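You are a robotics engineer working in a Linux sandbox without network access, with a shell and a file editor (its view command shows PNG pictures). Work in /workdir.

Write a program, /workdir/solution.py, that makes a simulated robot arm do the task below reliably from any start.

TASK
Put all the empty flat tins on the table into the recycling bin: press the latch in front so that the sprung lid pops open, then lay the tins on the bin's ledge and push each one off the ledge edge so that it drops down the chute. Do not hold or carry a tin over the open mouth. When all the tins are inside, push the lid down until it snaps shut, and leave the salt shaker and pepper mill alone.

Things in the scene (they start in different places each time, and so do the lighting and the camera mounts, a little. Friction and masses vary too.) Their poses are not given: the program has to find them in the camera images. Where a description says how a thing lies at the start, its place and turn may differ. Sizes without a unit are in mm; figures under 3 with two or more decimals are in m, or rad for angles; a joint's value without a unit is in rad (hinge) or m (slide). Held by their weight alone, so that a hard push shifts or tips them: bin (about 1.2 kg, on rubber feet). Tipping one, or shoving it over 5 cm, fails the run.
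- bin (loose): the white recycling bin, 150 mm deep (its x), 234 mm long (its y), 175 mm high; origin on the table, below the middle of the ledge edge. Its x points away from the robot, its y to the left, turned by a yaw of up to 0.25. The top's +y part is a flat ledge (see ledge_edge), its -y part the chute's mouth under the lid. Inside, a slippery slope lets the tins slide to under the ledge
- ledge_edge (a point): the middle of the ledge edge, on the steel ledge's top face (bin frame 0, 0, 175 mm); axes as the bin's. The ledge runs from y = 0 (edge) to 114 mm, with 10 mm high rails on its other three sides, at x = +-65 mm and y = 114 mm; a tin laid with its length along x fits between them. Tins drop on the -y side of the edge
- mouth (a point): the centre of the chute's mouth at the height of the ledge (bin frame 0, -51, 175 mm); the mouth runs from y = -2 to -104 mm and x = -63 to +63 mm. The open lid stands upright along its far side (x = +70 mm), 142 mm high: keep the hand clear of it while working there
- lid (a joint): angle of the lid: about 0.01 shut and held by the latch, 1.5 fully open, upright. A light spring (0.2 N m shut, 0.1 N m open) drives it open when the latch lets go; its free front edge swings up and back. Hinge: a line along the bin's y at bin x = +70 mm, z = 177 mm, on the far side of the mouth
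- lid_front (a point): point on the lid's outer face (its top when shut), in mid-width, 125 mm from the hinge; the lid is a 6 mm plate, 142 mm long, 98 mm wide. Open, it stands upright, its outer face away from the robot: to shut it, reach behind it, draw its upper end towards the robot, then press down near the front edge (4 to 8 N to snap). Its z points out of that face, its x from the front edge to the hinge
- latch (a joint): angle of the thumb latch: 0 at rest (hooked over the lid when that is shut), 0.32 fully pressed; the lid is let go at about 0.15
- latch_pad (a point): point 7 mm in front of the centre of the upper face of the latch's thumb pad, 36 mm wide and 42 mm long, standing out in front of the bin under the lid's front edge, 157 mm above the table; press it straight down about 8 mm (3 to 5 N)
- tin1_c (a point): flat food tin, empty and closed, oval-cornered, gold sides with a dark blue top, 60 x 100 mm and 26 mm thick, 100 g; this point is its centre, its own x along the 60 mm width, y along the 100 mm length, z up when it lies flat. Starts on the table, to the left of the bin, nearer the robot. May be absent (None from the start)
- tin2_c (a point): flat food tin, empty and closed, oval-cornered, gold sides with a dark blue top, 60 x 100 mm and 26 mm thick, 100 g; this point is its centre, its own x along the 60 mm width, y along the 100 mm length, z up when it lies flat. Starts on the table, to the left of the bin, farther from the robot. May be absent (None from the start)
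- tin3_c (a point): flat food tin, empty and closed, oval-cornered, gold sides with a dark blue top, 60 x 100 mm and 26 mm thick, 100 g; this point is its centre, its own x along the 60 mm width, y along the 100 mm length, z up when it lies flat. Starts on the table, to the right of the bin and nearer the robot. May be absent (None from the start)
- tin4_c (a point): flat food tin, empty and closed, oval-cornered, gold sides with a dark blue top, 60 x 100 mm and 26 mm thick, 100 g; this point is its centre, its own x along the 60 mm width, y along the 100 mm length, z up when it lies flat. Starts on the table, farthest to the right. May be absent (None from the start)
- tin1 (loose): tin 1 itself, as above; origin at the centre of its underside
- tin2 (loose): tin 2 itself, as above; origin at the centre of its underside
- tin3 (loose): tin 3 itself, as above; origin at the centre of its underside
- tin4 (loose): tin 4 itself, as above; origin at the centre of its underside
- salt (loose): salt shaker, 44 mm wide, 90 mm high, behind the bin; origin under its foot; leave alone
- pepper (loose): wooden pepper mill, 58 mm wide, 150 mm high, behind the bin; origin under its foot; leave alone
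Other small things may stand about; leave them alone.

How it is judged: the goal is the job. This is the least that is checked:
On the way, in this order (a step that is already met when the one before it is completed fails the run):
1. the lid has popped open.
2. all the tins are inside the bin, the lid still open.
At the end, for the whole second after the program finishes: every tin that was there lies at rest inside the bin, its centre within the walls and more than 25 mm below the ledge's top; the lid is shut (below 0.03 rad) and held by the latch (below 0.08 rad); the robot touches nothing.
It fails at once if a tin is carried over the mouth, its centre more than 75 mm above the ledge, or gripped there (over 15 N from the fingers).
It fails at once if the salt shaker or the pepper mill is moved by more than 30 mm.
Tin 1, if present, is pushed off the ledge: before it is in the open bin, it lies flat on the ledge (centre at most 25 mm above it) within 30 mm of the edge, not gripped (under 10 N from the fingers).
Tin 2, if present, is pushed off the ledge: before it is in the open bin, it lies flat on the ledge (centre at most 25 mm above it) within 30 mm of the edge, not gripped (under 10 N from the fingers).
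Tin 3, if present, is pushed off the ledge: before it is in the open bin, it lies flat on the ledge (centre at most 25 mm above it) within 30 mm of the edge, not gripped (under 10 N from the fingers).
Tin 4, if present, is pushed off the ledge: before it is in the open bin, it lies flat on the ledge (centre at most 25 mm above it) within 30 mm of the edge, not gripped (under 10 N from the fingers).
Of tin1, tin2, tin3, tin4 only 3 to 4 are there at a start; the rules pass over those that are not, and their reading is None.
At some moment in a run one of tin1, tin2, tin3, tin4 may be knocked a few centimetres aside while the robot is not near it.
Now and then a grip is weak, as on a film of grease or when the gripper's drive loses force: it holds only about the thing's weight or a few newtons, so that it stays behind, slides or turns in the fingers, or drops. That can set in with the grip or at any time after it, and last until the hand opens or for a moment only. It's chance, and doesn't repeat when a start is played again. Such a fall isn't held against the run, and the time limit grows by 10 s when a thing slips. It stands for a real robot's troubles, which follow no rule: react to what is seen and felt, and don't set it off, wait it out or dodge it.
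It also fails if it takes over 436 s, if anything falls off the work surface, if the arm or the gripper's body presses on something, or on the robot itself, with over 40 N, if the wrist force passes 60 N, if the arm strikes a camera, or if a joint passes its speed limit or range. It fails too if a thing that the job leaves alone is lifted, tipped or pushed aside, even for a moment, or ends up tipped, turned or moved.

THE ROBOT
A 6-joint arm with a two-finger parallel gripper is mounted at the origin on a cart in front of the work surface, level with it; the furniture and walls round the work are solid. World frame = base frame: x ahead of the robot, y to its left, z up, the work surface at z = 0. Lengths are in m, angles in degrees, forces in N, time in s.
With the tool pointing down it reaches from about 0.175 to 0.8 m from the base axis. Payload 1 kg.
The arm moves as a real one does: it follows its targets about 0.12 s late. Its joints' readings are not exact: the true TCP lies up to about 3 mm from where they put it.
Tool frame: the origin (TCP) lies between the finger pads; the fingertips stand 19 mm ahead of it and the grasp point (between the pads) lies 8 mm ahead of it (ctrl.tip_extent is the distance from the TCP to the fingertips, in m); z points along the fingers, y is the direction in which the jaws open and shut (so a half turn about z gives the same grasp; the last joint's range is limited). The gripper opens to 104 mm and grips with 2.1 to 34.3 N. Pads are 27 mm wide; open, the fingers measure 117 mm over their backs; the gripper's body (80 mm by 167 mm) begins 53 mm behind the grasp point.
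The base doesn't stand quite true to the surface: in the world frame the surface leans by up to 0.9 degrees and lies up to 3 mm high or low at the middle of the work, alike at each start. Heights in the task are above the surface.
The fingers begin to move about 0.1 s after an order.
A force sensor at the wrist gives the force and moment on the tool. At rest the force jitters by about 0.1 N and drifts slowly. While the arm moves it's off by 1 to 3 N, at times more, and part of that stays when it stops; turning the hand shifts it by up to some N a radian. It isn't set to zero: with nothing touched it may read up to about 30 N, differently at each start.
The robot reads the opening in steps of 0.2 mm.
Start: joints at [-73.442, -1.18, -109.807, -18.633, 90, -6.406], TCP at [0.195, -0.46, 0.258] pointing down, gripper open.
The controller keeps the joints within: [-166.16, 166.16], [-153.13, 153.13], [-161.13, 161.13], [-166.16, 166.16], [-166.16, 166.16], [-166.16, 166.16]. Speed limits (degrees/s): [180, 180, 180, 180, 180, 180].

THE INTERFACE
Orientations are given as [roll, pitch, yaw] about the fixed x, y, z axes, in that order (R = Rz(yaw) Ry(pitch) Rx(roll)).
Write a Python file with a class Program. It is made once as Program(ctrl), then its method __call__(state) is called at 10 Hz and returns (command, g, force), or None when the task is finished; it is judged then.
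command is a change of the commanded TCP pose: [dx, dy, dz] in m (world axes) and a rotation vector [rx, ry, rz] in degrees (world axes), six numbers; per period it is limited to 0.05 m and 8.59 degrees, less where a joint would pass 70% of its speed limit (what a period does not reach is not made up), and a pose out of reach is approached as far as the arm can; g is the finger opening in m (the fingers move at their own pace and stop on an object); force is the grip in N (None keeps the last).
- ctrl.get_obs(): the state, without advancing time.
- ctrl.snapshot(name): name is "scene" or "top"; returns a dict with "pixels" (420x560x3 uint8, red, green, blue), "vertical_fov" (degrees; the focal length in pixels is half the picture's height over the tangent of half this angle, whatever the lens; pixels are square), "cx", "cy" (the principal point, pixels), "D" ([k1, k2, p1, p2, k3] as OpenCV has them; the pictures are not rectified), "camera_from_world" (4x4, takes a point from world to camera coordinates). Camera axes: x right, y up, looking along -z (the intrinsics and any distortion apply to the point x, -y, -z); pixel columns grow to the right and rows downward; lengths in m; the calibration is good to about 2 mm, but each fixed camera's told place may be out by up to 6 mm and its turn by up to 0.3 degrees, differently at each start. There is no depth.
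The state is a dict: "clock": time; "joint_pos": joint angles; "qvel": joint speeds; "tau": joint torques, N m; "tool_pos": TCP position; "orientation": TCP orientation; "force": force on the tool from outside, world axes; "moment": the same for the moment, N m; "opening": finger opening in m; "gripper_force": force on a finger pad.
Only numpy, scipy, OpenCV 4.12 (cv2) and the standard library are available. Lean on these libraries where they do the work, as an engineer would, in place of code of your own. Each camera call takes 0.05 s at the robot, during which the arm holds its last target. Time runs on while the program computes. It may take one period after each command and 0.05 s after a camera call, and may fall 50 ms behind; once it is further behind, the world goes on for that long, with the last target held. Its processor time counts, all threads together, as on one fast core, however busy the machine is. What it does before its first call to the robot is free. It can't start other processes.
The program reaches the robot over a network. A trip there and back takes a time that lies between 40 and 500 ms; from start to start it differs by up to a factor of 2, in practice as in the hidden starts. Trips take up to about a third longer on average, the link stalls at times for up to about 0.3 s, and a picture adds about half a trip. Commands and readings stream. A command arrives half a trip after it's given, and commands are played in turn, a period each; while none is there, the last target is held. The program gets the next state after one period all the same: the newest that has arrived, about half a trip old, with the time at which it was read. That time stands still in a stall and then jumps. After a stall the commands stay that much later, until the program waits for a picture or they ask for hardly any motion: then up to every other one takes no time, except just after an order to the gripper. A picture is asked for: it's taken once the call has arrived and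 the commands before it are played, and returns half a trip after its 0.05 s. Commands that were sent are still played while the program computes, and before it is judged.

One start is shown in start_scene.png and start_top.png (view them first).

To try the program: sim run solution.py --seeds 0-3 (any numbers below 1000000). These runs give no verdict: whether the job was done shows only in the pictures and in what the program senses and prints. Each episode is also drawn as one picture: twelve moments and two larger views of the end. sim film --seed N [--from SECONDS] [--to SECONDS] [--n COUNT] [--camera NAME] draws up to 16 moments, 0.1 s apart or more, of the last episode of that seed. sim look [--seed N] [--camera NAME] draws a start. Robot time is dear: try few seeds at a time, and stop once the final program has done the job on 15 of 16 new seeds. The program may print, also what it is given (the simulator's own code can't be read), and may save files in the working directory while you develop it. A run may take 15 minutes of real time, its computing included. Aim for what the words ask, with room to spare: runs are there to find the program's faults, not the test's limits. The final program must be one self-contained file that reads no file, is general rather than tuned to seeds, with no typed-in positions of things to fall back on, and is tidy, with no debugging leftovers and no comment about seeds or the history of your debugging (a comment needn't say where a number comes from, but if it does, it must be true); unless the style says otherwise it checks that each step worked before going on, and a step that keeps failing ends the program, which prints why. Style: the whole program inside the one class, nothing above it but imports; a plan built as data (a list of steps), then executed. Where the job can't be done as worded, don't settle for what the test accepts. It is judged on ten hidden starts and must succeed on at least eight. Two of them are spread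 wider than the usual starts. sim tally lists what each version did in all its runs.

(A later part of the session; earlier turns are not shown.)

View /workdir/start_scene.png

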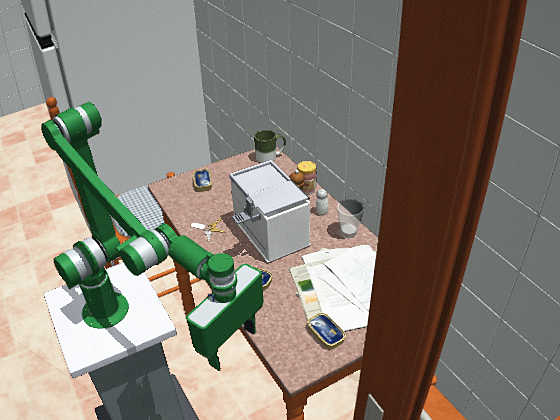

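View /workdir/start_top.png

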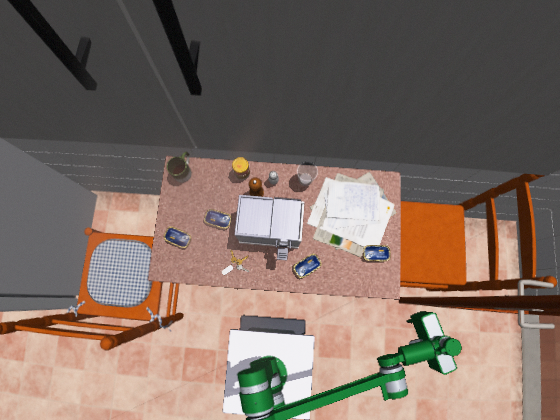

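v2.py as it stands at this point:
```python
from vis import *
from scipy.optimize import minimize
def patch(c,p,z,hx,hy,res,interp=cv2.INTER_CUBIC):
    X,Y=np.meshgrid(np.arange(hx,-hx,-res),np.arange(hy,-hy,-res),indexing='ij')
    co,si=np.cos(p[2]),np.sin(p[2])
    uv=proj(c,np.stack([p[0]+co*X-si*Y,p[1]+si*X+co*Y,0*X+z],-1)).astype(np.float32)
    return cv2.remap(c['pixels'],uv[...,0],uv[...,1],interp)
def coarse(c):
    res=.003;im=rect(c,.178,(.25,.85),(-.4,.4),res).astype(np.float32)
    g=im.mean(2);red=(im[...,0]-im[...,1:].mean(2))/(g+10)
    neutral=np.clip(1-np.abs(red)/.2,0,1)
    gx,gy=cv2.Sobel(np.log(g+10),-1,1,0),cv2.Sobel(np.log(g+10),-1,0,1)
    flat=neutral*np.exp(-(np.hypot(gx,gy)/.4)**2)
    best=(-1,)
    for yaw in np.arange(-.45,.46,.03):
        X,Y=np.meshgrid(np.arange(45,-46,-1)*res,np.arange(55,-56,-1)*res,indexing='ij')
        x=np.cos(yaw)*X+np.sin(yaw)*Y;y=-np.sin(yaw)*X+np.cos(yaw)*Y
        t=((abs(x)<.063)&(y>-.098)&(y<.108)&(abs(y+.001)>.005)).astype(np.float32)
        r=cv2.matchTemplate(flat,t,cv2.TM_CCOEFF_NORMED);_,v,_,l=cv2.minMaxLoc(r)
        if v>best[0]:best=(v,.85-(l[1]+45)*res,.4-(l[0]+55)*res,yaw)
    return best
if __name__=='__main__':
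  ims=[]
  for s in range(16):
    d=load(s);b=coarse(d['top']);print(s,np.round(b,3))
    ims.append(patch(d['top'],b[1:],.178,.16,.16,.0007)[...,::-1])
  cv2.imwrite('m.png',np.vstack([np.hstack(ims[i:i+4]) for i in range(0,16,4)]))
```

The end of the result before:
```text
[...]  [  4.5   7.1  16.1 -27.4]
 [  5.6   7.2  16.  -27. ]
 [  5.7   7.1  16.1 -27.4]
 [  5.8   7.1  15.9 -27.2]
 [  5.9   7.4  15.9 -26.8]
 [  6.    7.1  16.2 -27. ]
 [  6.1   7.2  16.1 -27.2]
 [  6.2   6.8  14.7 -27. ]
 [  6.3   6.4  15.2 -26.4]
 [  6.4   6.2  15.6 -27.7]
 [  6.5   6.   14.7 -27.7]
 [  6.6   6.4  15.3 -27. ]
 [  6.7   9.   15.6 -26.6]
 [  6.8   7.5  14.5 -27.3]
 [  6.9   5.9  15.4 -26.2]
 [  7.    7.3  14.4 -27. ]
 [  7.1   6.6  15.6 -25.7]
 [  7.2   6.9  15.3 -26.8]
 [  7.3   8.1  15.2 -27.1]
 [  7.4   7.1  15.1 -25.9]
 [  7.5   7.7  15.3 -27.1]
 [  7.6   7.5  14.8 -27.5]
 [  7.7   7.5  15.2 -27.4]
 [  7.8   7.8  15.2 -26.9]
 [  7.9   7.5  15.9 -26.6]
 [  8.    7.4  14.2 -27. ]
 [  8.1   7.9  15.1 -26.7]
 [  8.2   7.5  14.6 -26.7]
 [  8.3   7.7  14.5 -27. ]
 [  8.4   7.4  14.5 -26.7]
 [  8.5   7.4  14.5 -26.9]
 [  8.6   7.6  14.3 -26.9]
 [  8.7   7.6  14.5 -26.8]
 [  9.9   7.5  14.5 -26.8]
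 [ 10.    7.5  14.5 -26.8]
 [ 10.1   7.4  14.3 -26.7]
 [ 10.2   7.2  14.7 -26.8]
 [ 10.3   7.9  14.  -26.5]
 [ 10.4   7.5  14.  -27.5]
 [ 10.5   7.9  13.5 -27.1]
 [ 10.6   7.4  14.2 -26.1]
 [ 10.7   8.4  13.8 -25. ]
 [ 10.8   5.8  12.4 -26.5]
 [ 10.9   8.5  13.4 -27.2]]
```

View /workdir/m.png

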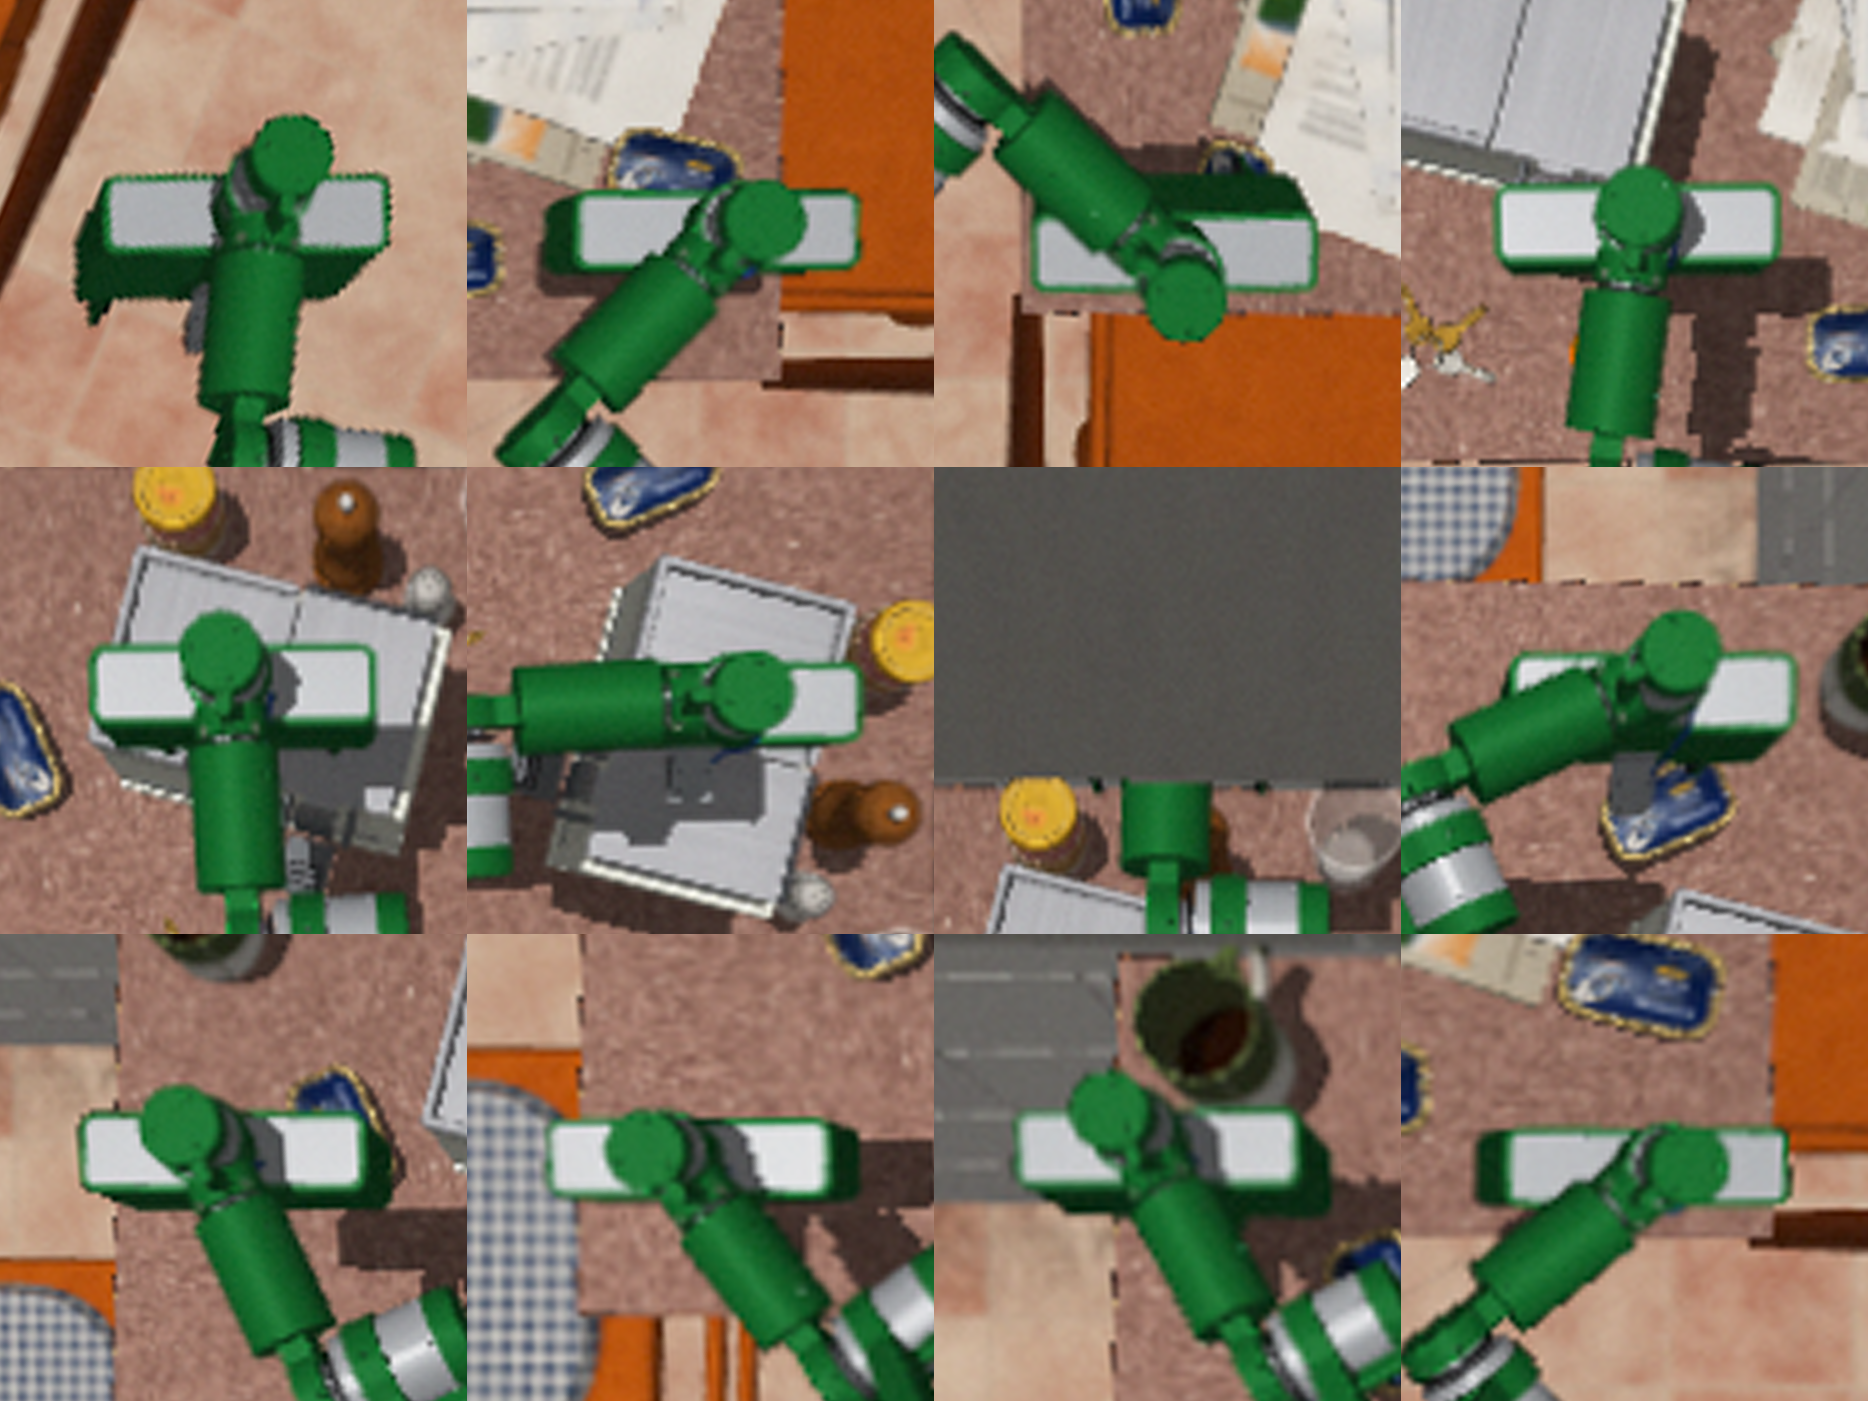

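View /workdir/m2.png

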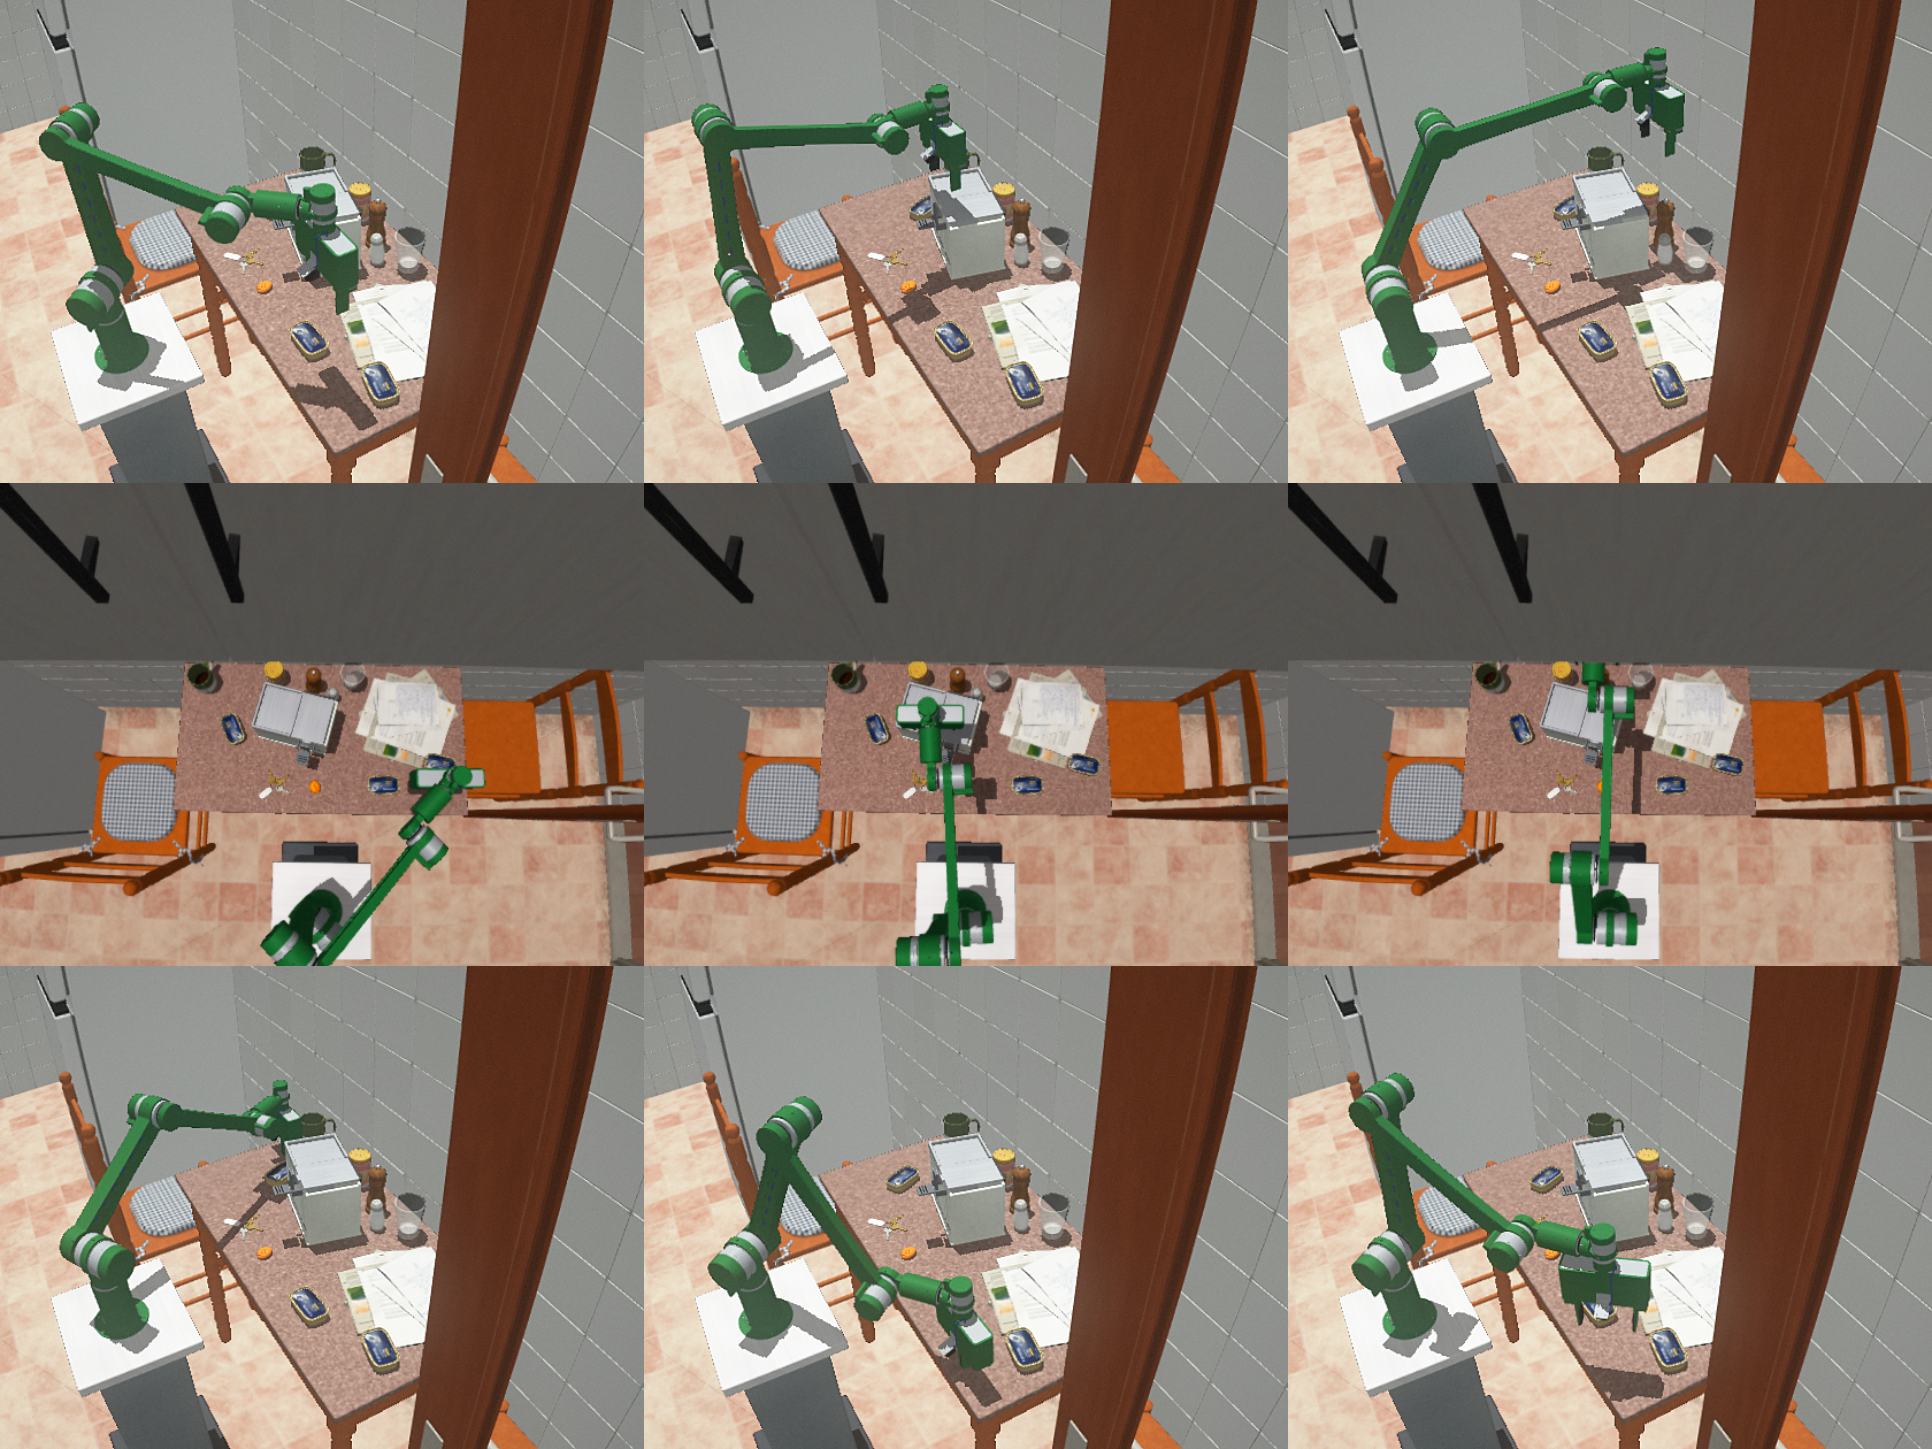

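```bash
cd /workdir; cat > kin.py <<'E'
from v2 import *
from scipy.optimize import least_squares
from scipy.spatial.transform import Rotation as R
log,pics=pickle.load(open('data/ex1.pkl','rb'))
Q=np.radians([s['joint_pos'] for s,p in log]);P=np.array([s['tool_pos'] for s,p in log]);O=R.from_euler('xyz',[s['orientation'] for s,p in log],degrees=True)
def fk(a,q):
    h,l1,l2,l3,d,l5=a
    u=np.c_[np.cos(q[:,0]),np.sin(q[:,0]),0*q[:,0]];v=np.c_[-u[:,1],u[:,0],u[:,2]];z=np.array([0,0,1.])
    f=lambda t:np.sin(t)[:,None]*u+np.cos(t)[:,None]*z
    e=h*z+l1*f(q[:,1]);w=e+l2*f(q[:,1]-q[:,2]);k=w+l3*f(q[:,1]-q[:,2]+q[:,3])+d*v
    return e,w,k,u,v
def res(a): return (fk(a,Q)[2]+a[5]*O.as_matrix()[:,:,2]-P).ravel()
r=least_squares(res,[.2,.38,.38,.15,.05,.2]);print(r.x,np.abs(r.fun).max())
ims=[]
for i in (0,1,2,3,4,5,7,11,12,13):
    p=pics[i];t=p['st']['tool_pos'];uv=proj(p['scene'],t+[-.03,0.03,.1]).astype(int)
    im=cv2.copyMakeBorder(p['scene']['pixels'],100,100,100,100,0)[uv[1]+100-75:uv[1]+100+75,uv[0]+100-75:uv[0]+100+75,::-1]
    ims.append(cv2.resize(im,None,fx=2.6,fy=2.6,interpolation=cv2.INTER_CUBIC))
cv2.imwrite('m.png',np.vstack([np.hstack(ims[:5]),np.hstack(ims[5:])]))
E
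python3 kin.py; sim film --seed 0 --camera foo
```

View /workdir/m.png

View /workdir/pics/film_19_0.png

```text
[0.20798 0.35225 0.36264 0.16049 0.05577 0.1868 ] 1.0738576694535595e-11
refused: cameras: scene, top
```

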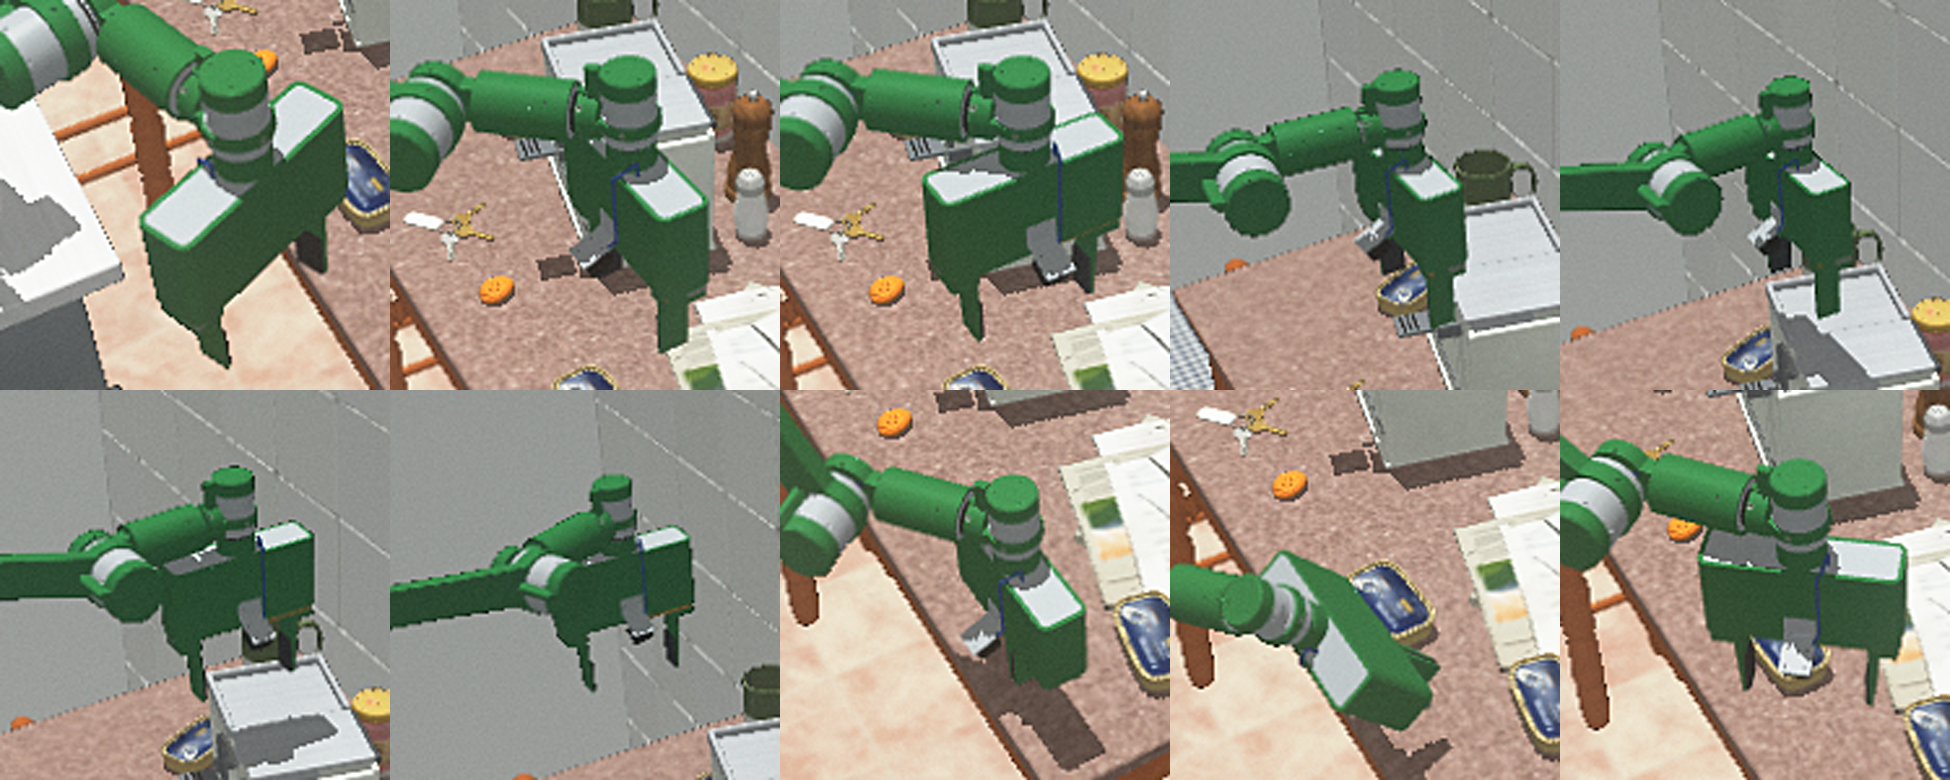

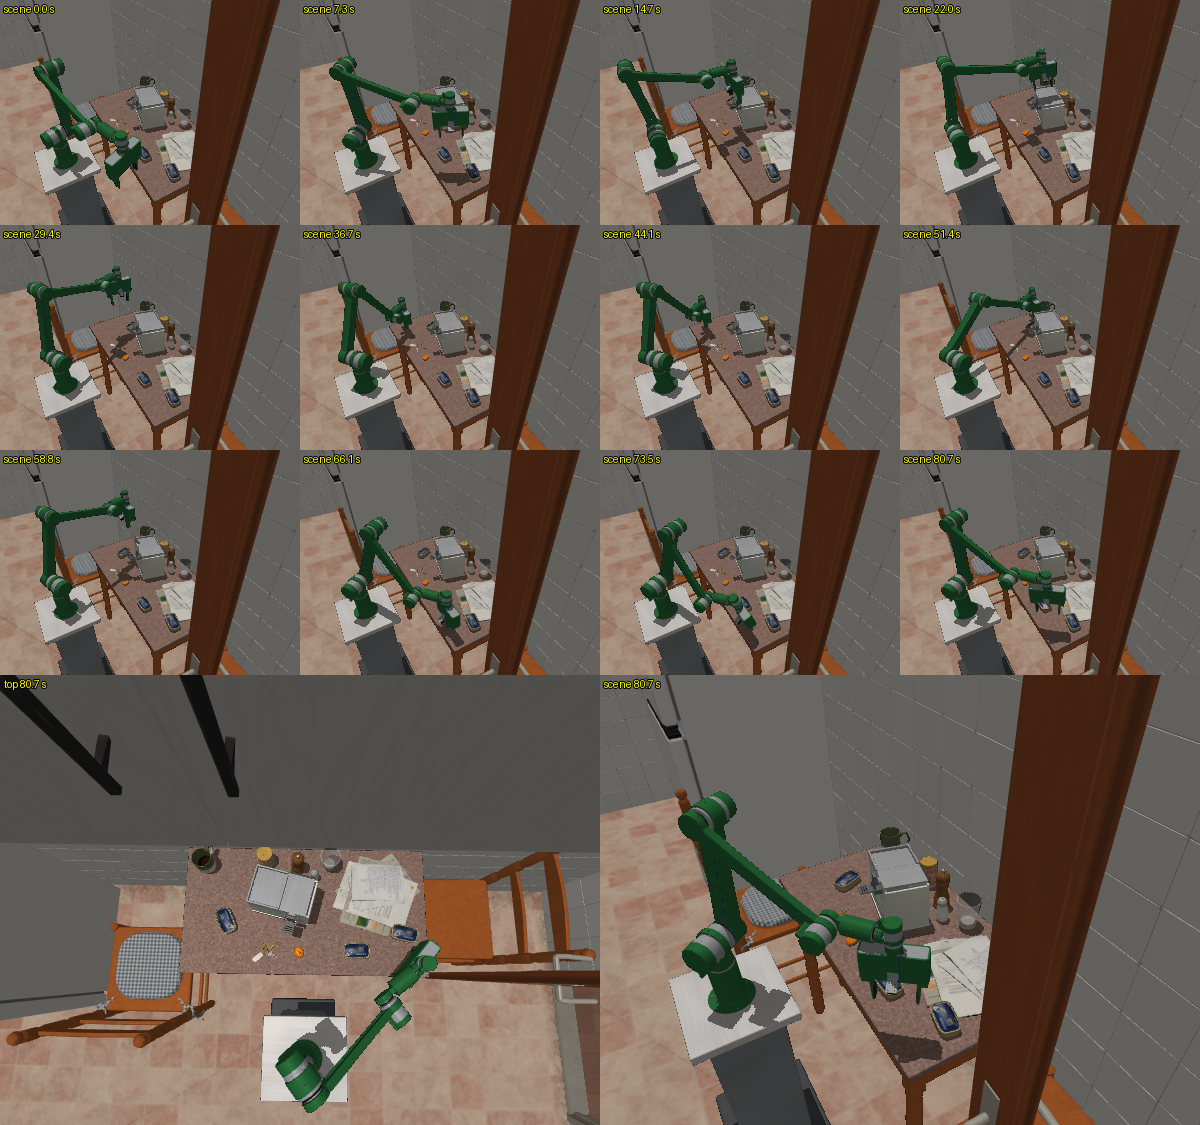

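```bash
cd /workdir; cat > v4.py <<'E'
from v2 import *
from scipy.optimize import least_squares
from scipy.ndimage import map_coordinates,gaussian_filter
from scipy.spatial.transform import Rotation as R
log,pics=pickle.load(open('data/ex1.pkl','rb'))
def ng(c):
    f=c['pixels'].astype(float);return gaussian_filter(np.clip(((f[...,0]+f[...,2])/2/(f[...,1]+1)-.55)/.4,0,1),.5)
def outline(a,b,e):
    ys=np.linspace(.05,.072,8);xs=np.linspace(-.014,.014,8)
    return np.array([(sx*(a+e),sy*y) for sx in(-1,1) for sy in(-1,1) for y in ys]+[(x,sy*(b+e)) for sy in(-1,1) for x in xs])
def score(c,N,st,a,b,h,d):
    Rm=R.from_euler('xyz',st['orientation'],degrees=True).as_matrix();v=[]
    for e in(-.002,.002):
        o=outline(a,b,e);uv=proj(c,np.c_[o,-h+0*o[:,0]]@Rm.T+st['tool_pos']+d)
        v.append(map_coordinates(N,uv[:,::-1].T,order=1).mean())
    return v[0]-v[1]
idx=(0,1,3,4,8,9,10,11)
N={i:ng(pics[i]['top']) for i in idx}
r=minimize(lambda p:-sum(score(pics[i]['top'],N[i],pics[i]['st'],*p[:3]*1e-3,np.r_[p[3:],0]*1e-3) for i in idx),[21,79,120,0,0],method='Powell');print(r.x,r.fun)
for i in idx:
    q=minimize(lambda p:-score(pics[i]['top'],N[i],pics[i]['st'],*r.x[:3]*1e-3,np.r_[p,0]*1e-3),r.x[3:],method='Powell');print(i,pics[i]['st']['tool_pos'].round(2),q.x.round(1),q.fun)
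idx=(0,1,2,3,4,5,7,11,12,13)
N={i:ng(pics[i]['scene']) for i in idx}
r2=minimize(lambda p:-sum(score(pics[i]['scene'],N[i],pics[i]['st'],*p[:3]*1e-3,np.r_[p[3:],0]*1e-3) for i in idx),[21,79,125,0,0],method='Powell');print(r2.x,r2.fun)
ims=[]
def box(x0,x1,y0,y1,z0,z1):
    P=np.array([(x,y,z) for x in(x0,x1) for y in(y0,y1) for z in(z0,z1)])
    return [(P[i],P[j]) for i in range(8) for j in range(i) if bin(i^j).count('1')==1]
for cam,i in [('scene',k) for k in (1,2,4,5,11,13)]+[('top',k) for k in(4,7,9,13)]:
    p=pics[i];st=p['st'];t=st['tool_pos'];Rm=R.from_euler('xyz',st['orientation'],degrees=True).as_matrix()
    S=4;im=cv2.resize(p[cam]['pixels'][...,::-1],None,fx=S,fy=S,interpolation=cv2.INTER_CUBIC)
    px=lambda P:tuple(((proj(p[cam],P)+.5)*S).astype(int).tolist())
    o=st['opening']/2
    for a,b in box(-.025,.025,-.0835,.0835,-.125,-.045)+box(-.06,-.025,-.018,.018,-.075,-.04)+box(-.0135,.0135,o,o+.0065,-.0,.019)+box(-.0135,.0135,-o,-o-.0065,-.0,.019):
        cv2.line(im,px(Rm@a+t),px(Rm@b+t),(0,0,255))
    q=np.radians(st['joint_pos']);u=np.array([np.cos(q[0]),np.sin(q[0]),0]);v=np.array([-u[1],u[0],0]);z=np.array([0,0,1])
    f=lambda t:np.sin(t)*u+np.cos(t)*z
    w=.20798*z+.35225*f(q[1])+.36264*f(q[1]-q[2])
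    for s in(-.045,.04,.07):
        C=[px(w+s*v+.035*f(a)) for a in np.linspace(0,6.29,30)];cv2.polylines(im,[np.array(C)],0,(0,255,255))
    c=px(t-.06*u+.1*z);im=cv2.copyMakeBorder(im,300,300,300,300,0)[c[1]+60:c[1]+540,c[0]+60:c[0]+540]
    ims.append(im)
ims+=[0*im,0*im]
cv2.imwrite('m.png',np.vstack([np.hstack(ims[i:i+4]) for i in(0,4,8)]))
E
python3 v4.py
```

View /workdir/m.png

```text
[ 18.18320308  79.12684273 146.47396988   3.82972214  -0.89859591] -3.235095555189166
0 [ 0.19 -0.46  0.25] [ 0.3 -0.1] -0.6222013154826034
1 [ 0.4  -0.3   0.26] [ 1.5 -1.5] -0.5584060663050373
3 [ 0.45 -0.    0.26] [ 4.8 -1.2] -0.6168810240500533
4 [0.55 0.1  0.26] [ 5.6 -1.6] -0.6191666472377646
8 [0.5  0.3  0.26] [ 6.8 -0.7] -0.5848904718146759
9 [0.4  0.38 0.03] [ 5.9 -0.3] -0.43005622390213893
10 [0.65 0.42 0.02] [ 5.7 -1.8] -0.4138859775995371
11 [ 0.35 -0.35  0.02] [ 1.5 -0.7] -0.5183917825428122
[ 20.19413332  73.55316434 125.3513865  -52.64779081  -2.79405618] -0.3665758806812911
```

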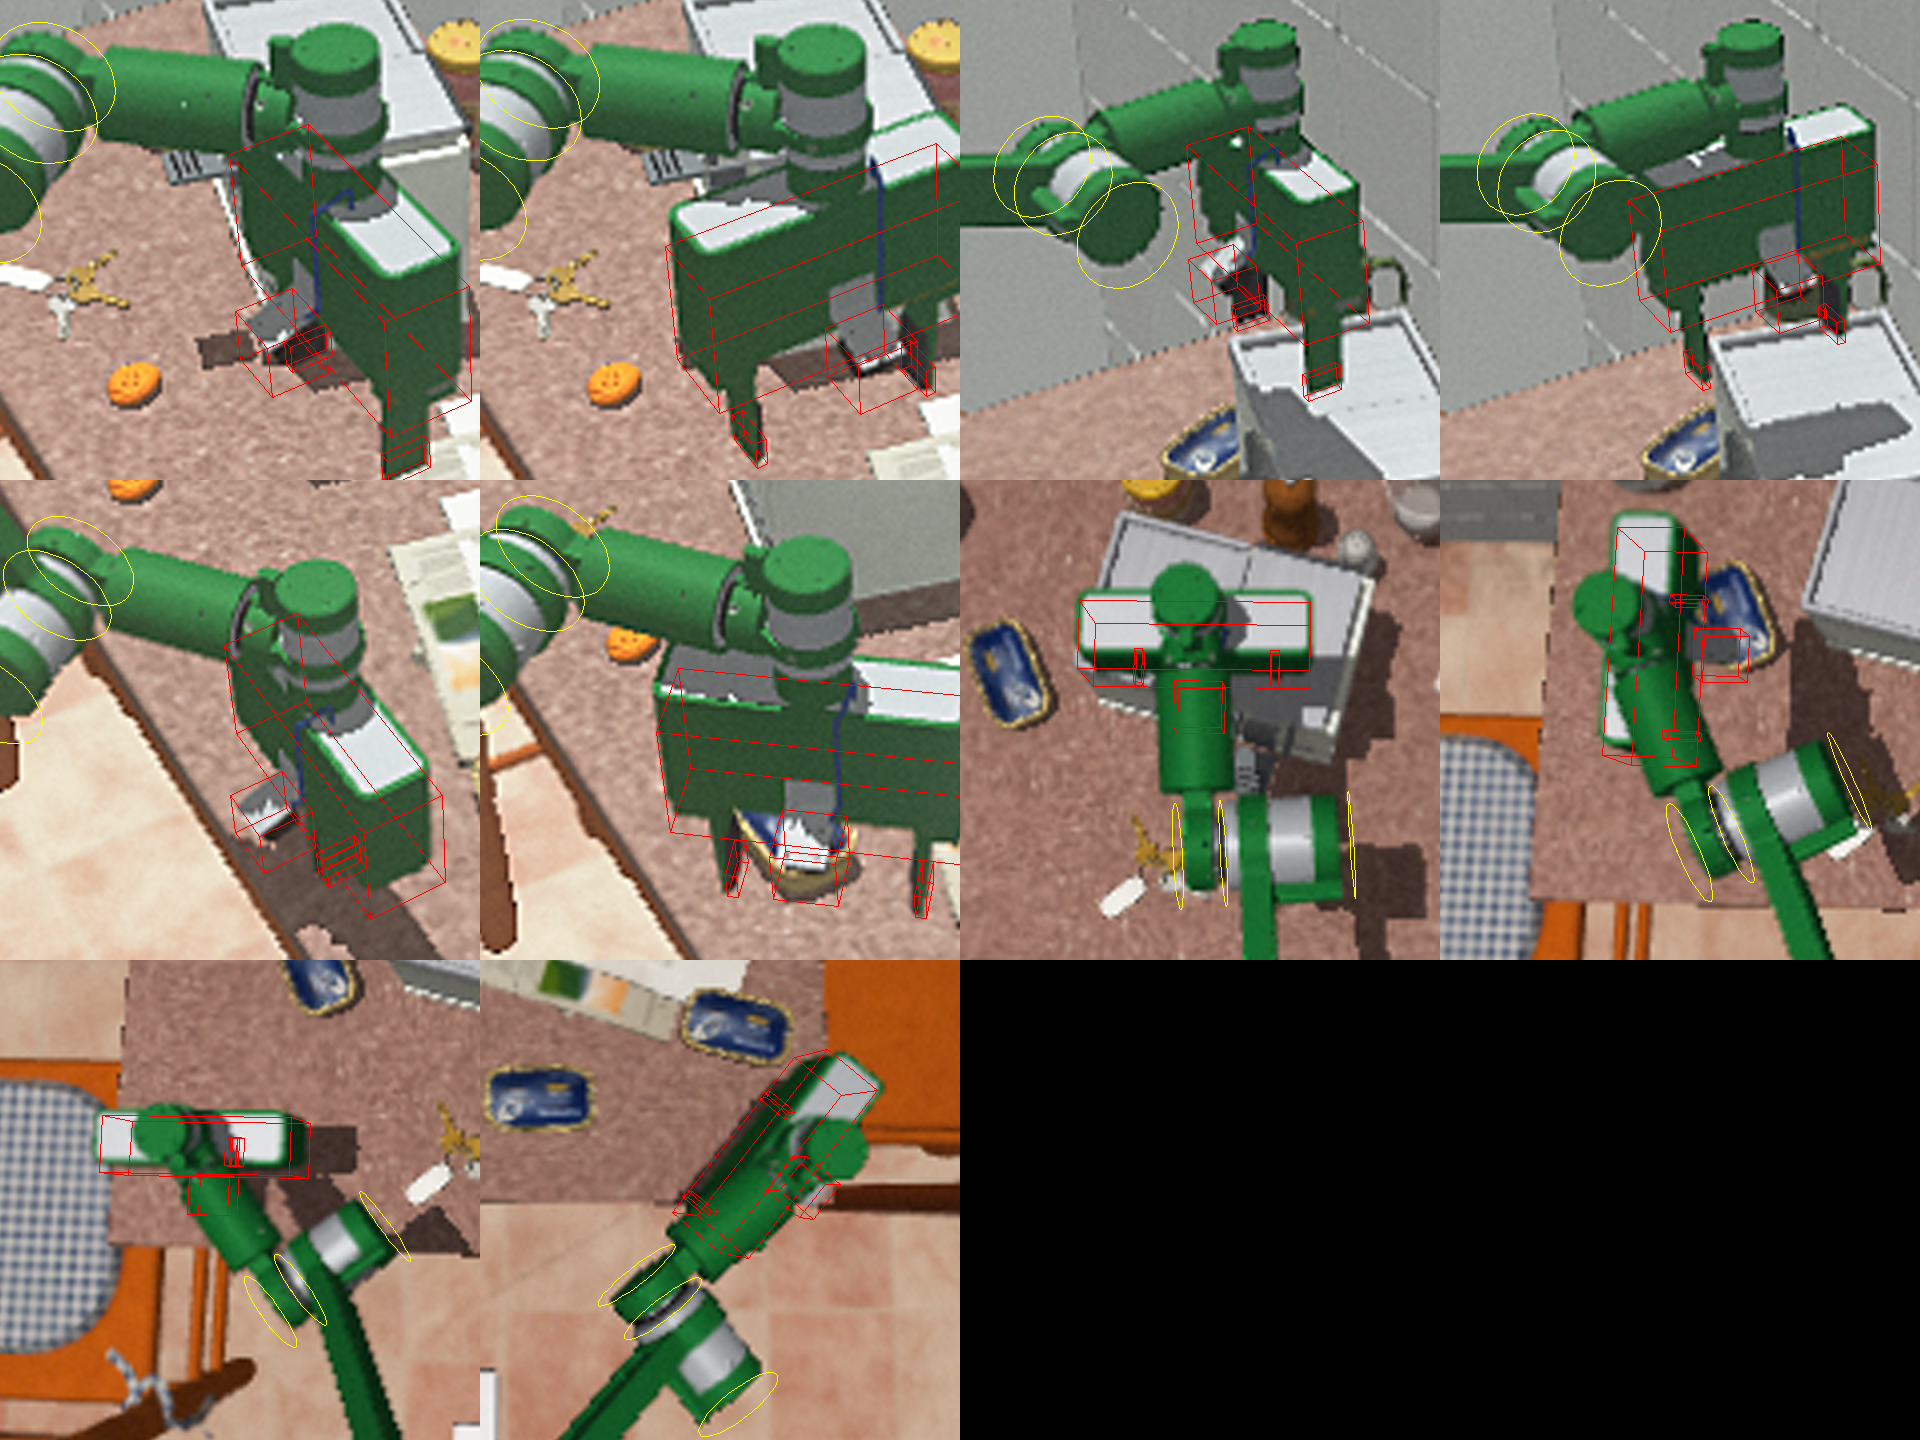

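```bash
cd /workdir; cat > v5.py <<'E'
from v2 import *
rows=[]
for s in (3,8,10,11,14):
    im=rect(load(s)['top'],.026,(.28,.83),(-.52,.52),.0022).astype(np.float32)
    r,g,b=cv2.split(im);t=r+g+b+30
    blue=np.clip((b-r)/t/.12,0,1);gold=np.clip((np.minimum(r,g)-b)/t/.12,0,1)
    ch=np.dstack([(r-g)/t,(g-b)/t]);med=np.median(ch[60:220,20:200].reshape(-1,2),0);print(med)
    d=np.linalg.norm(cv2.GaussianBlur(ch,(0,0),1.2)-med,axis=2)
    rows.append(np.hstack([im[...,::-1],np.dstack([blue,gold,gold])*255,np.dstack([d/.08,d>.04,d/.08]).clip(0,1)*255]))
cv2.imwrite('m.png',np.vstack(rows))
E
python3 v5.py
```

View /workdir/m.png

```text
[0.0952381  0.02466368]
[0.109375   0.05063291]
[0.1056511  0.03494624]
[0.10041841 0.02970297]
[0.1038961  0.03296703]
[ WARN:0@1.107] global loadsave.cpp:1063 imwrite_ Unsupported depth image for selected encoder is fallbacked to CV_8U.
```

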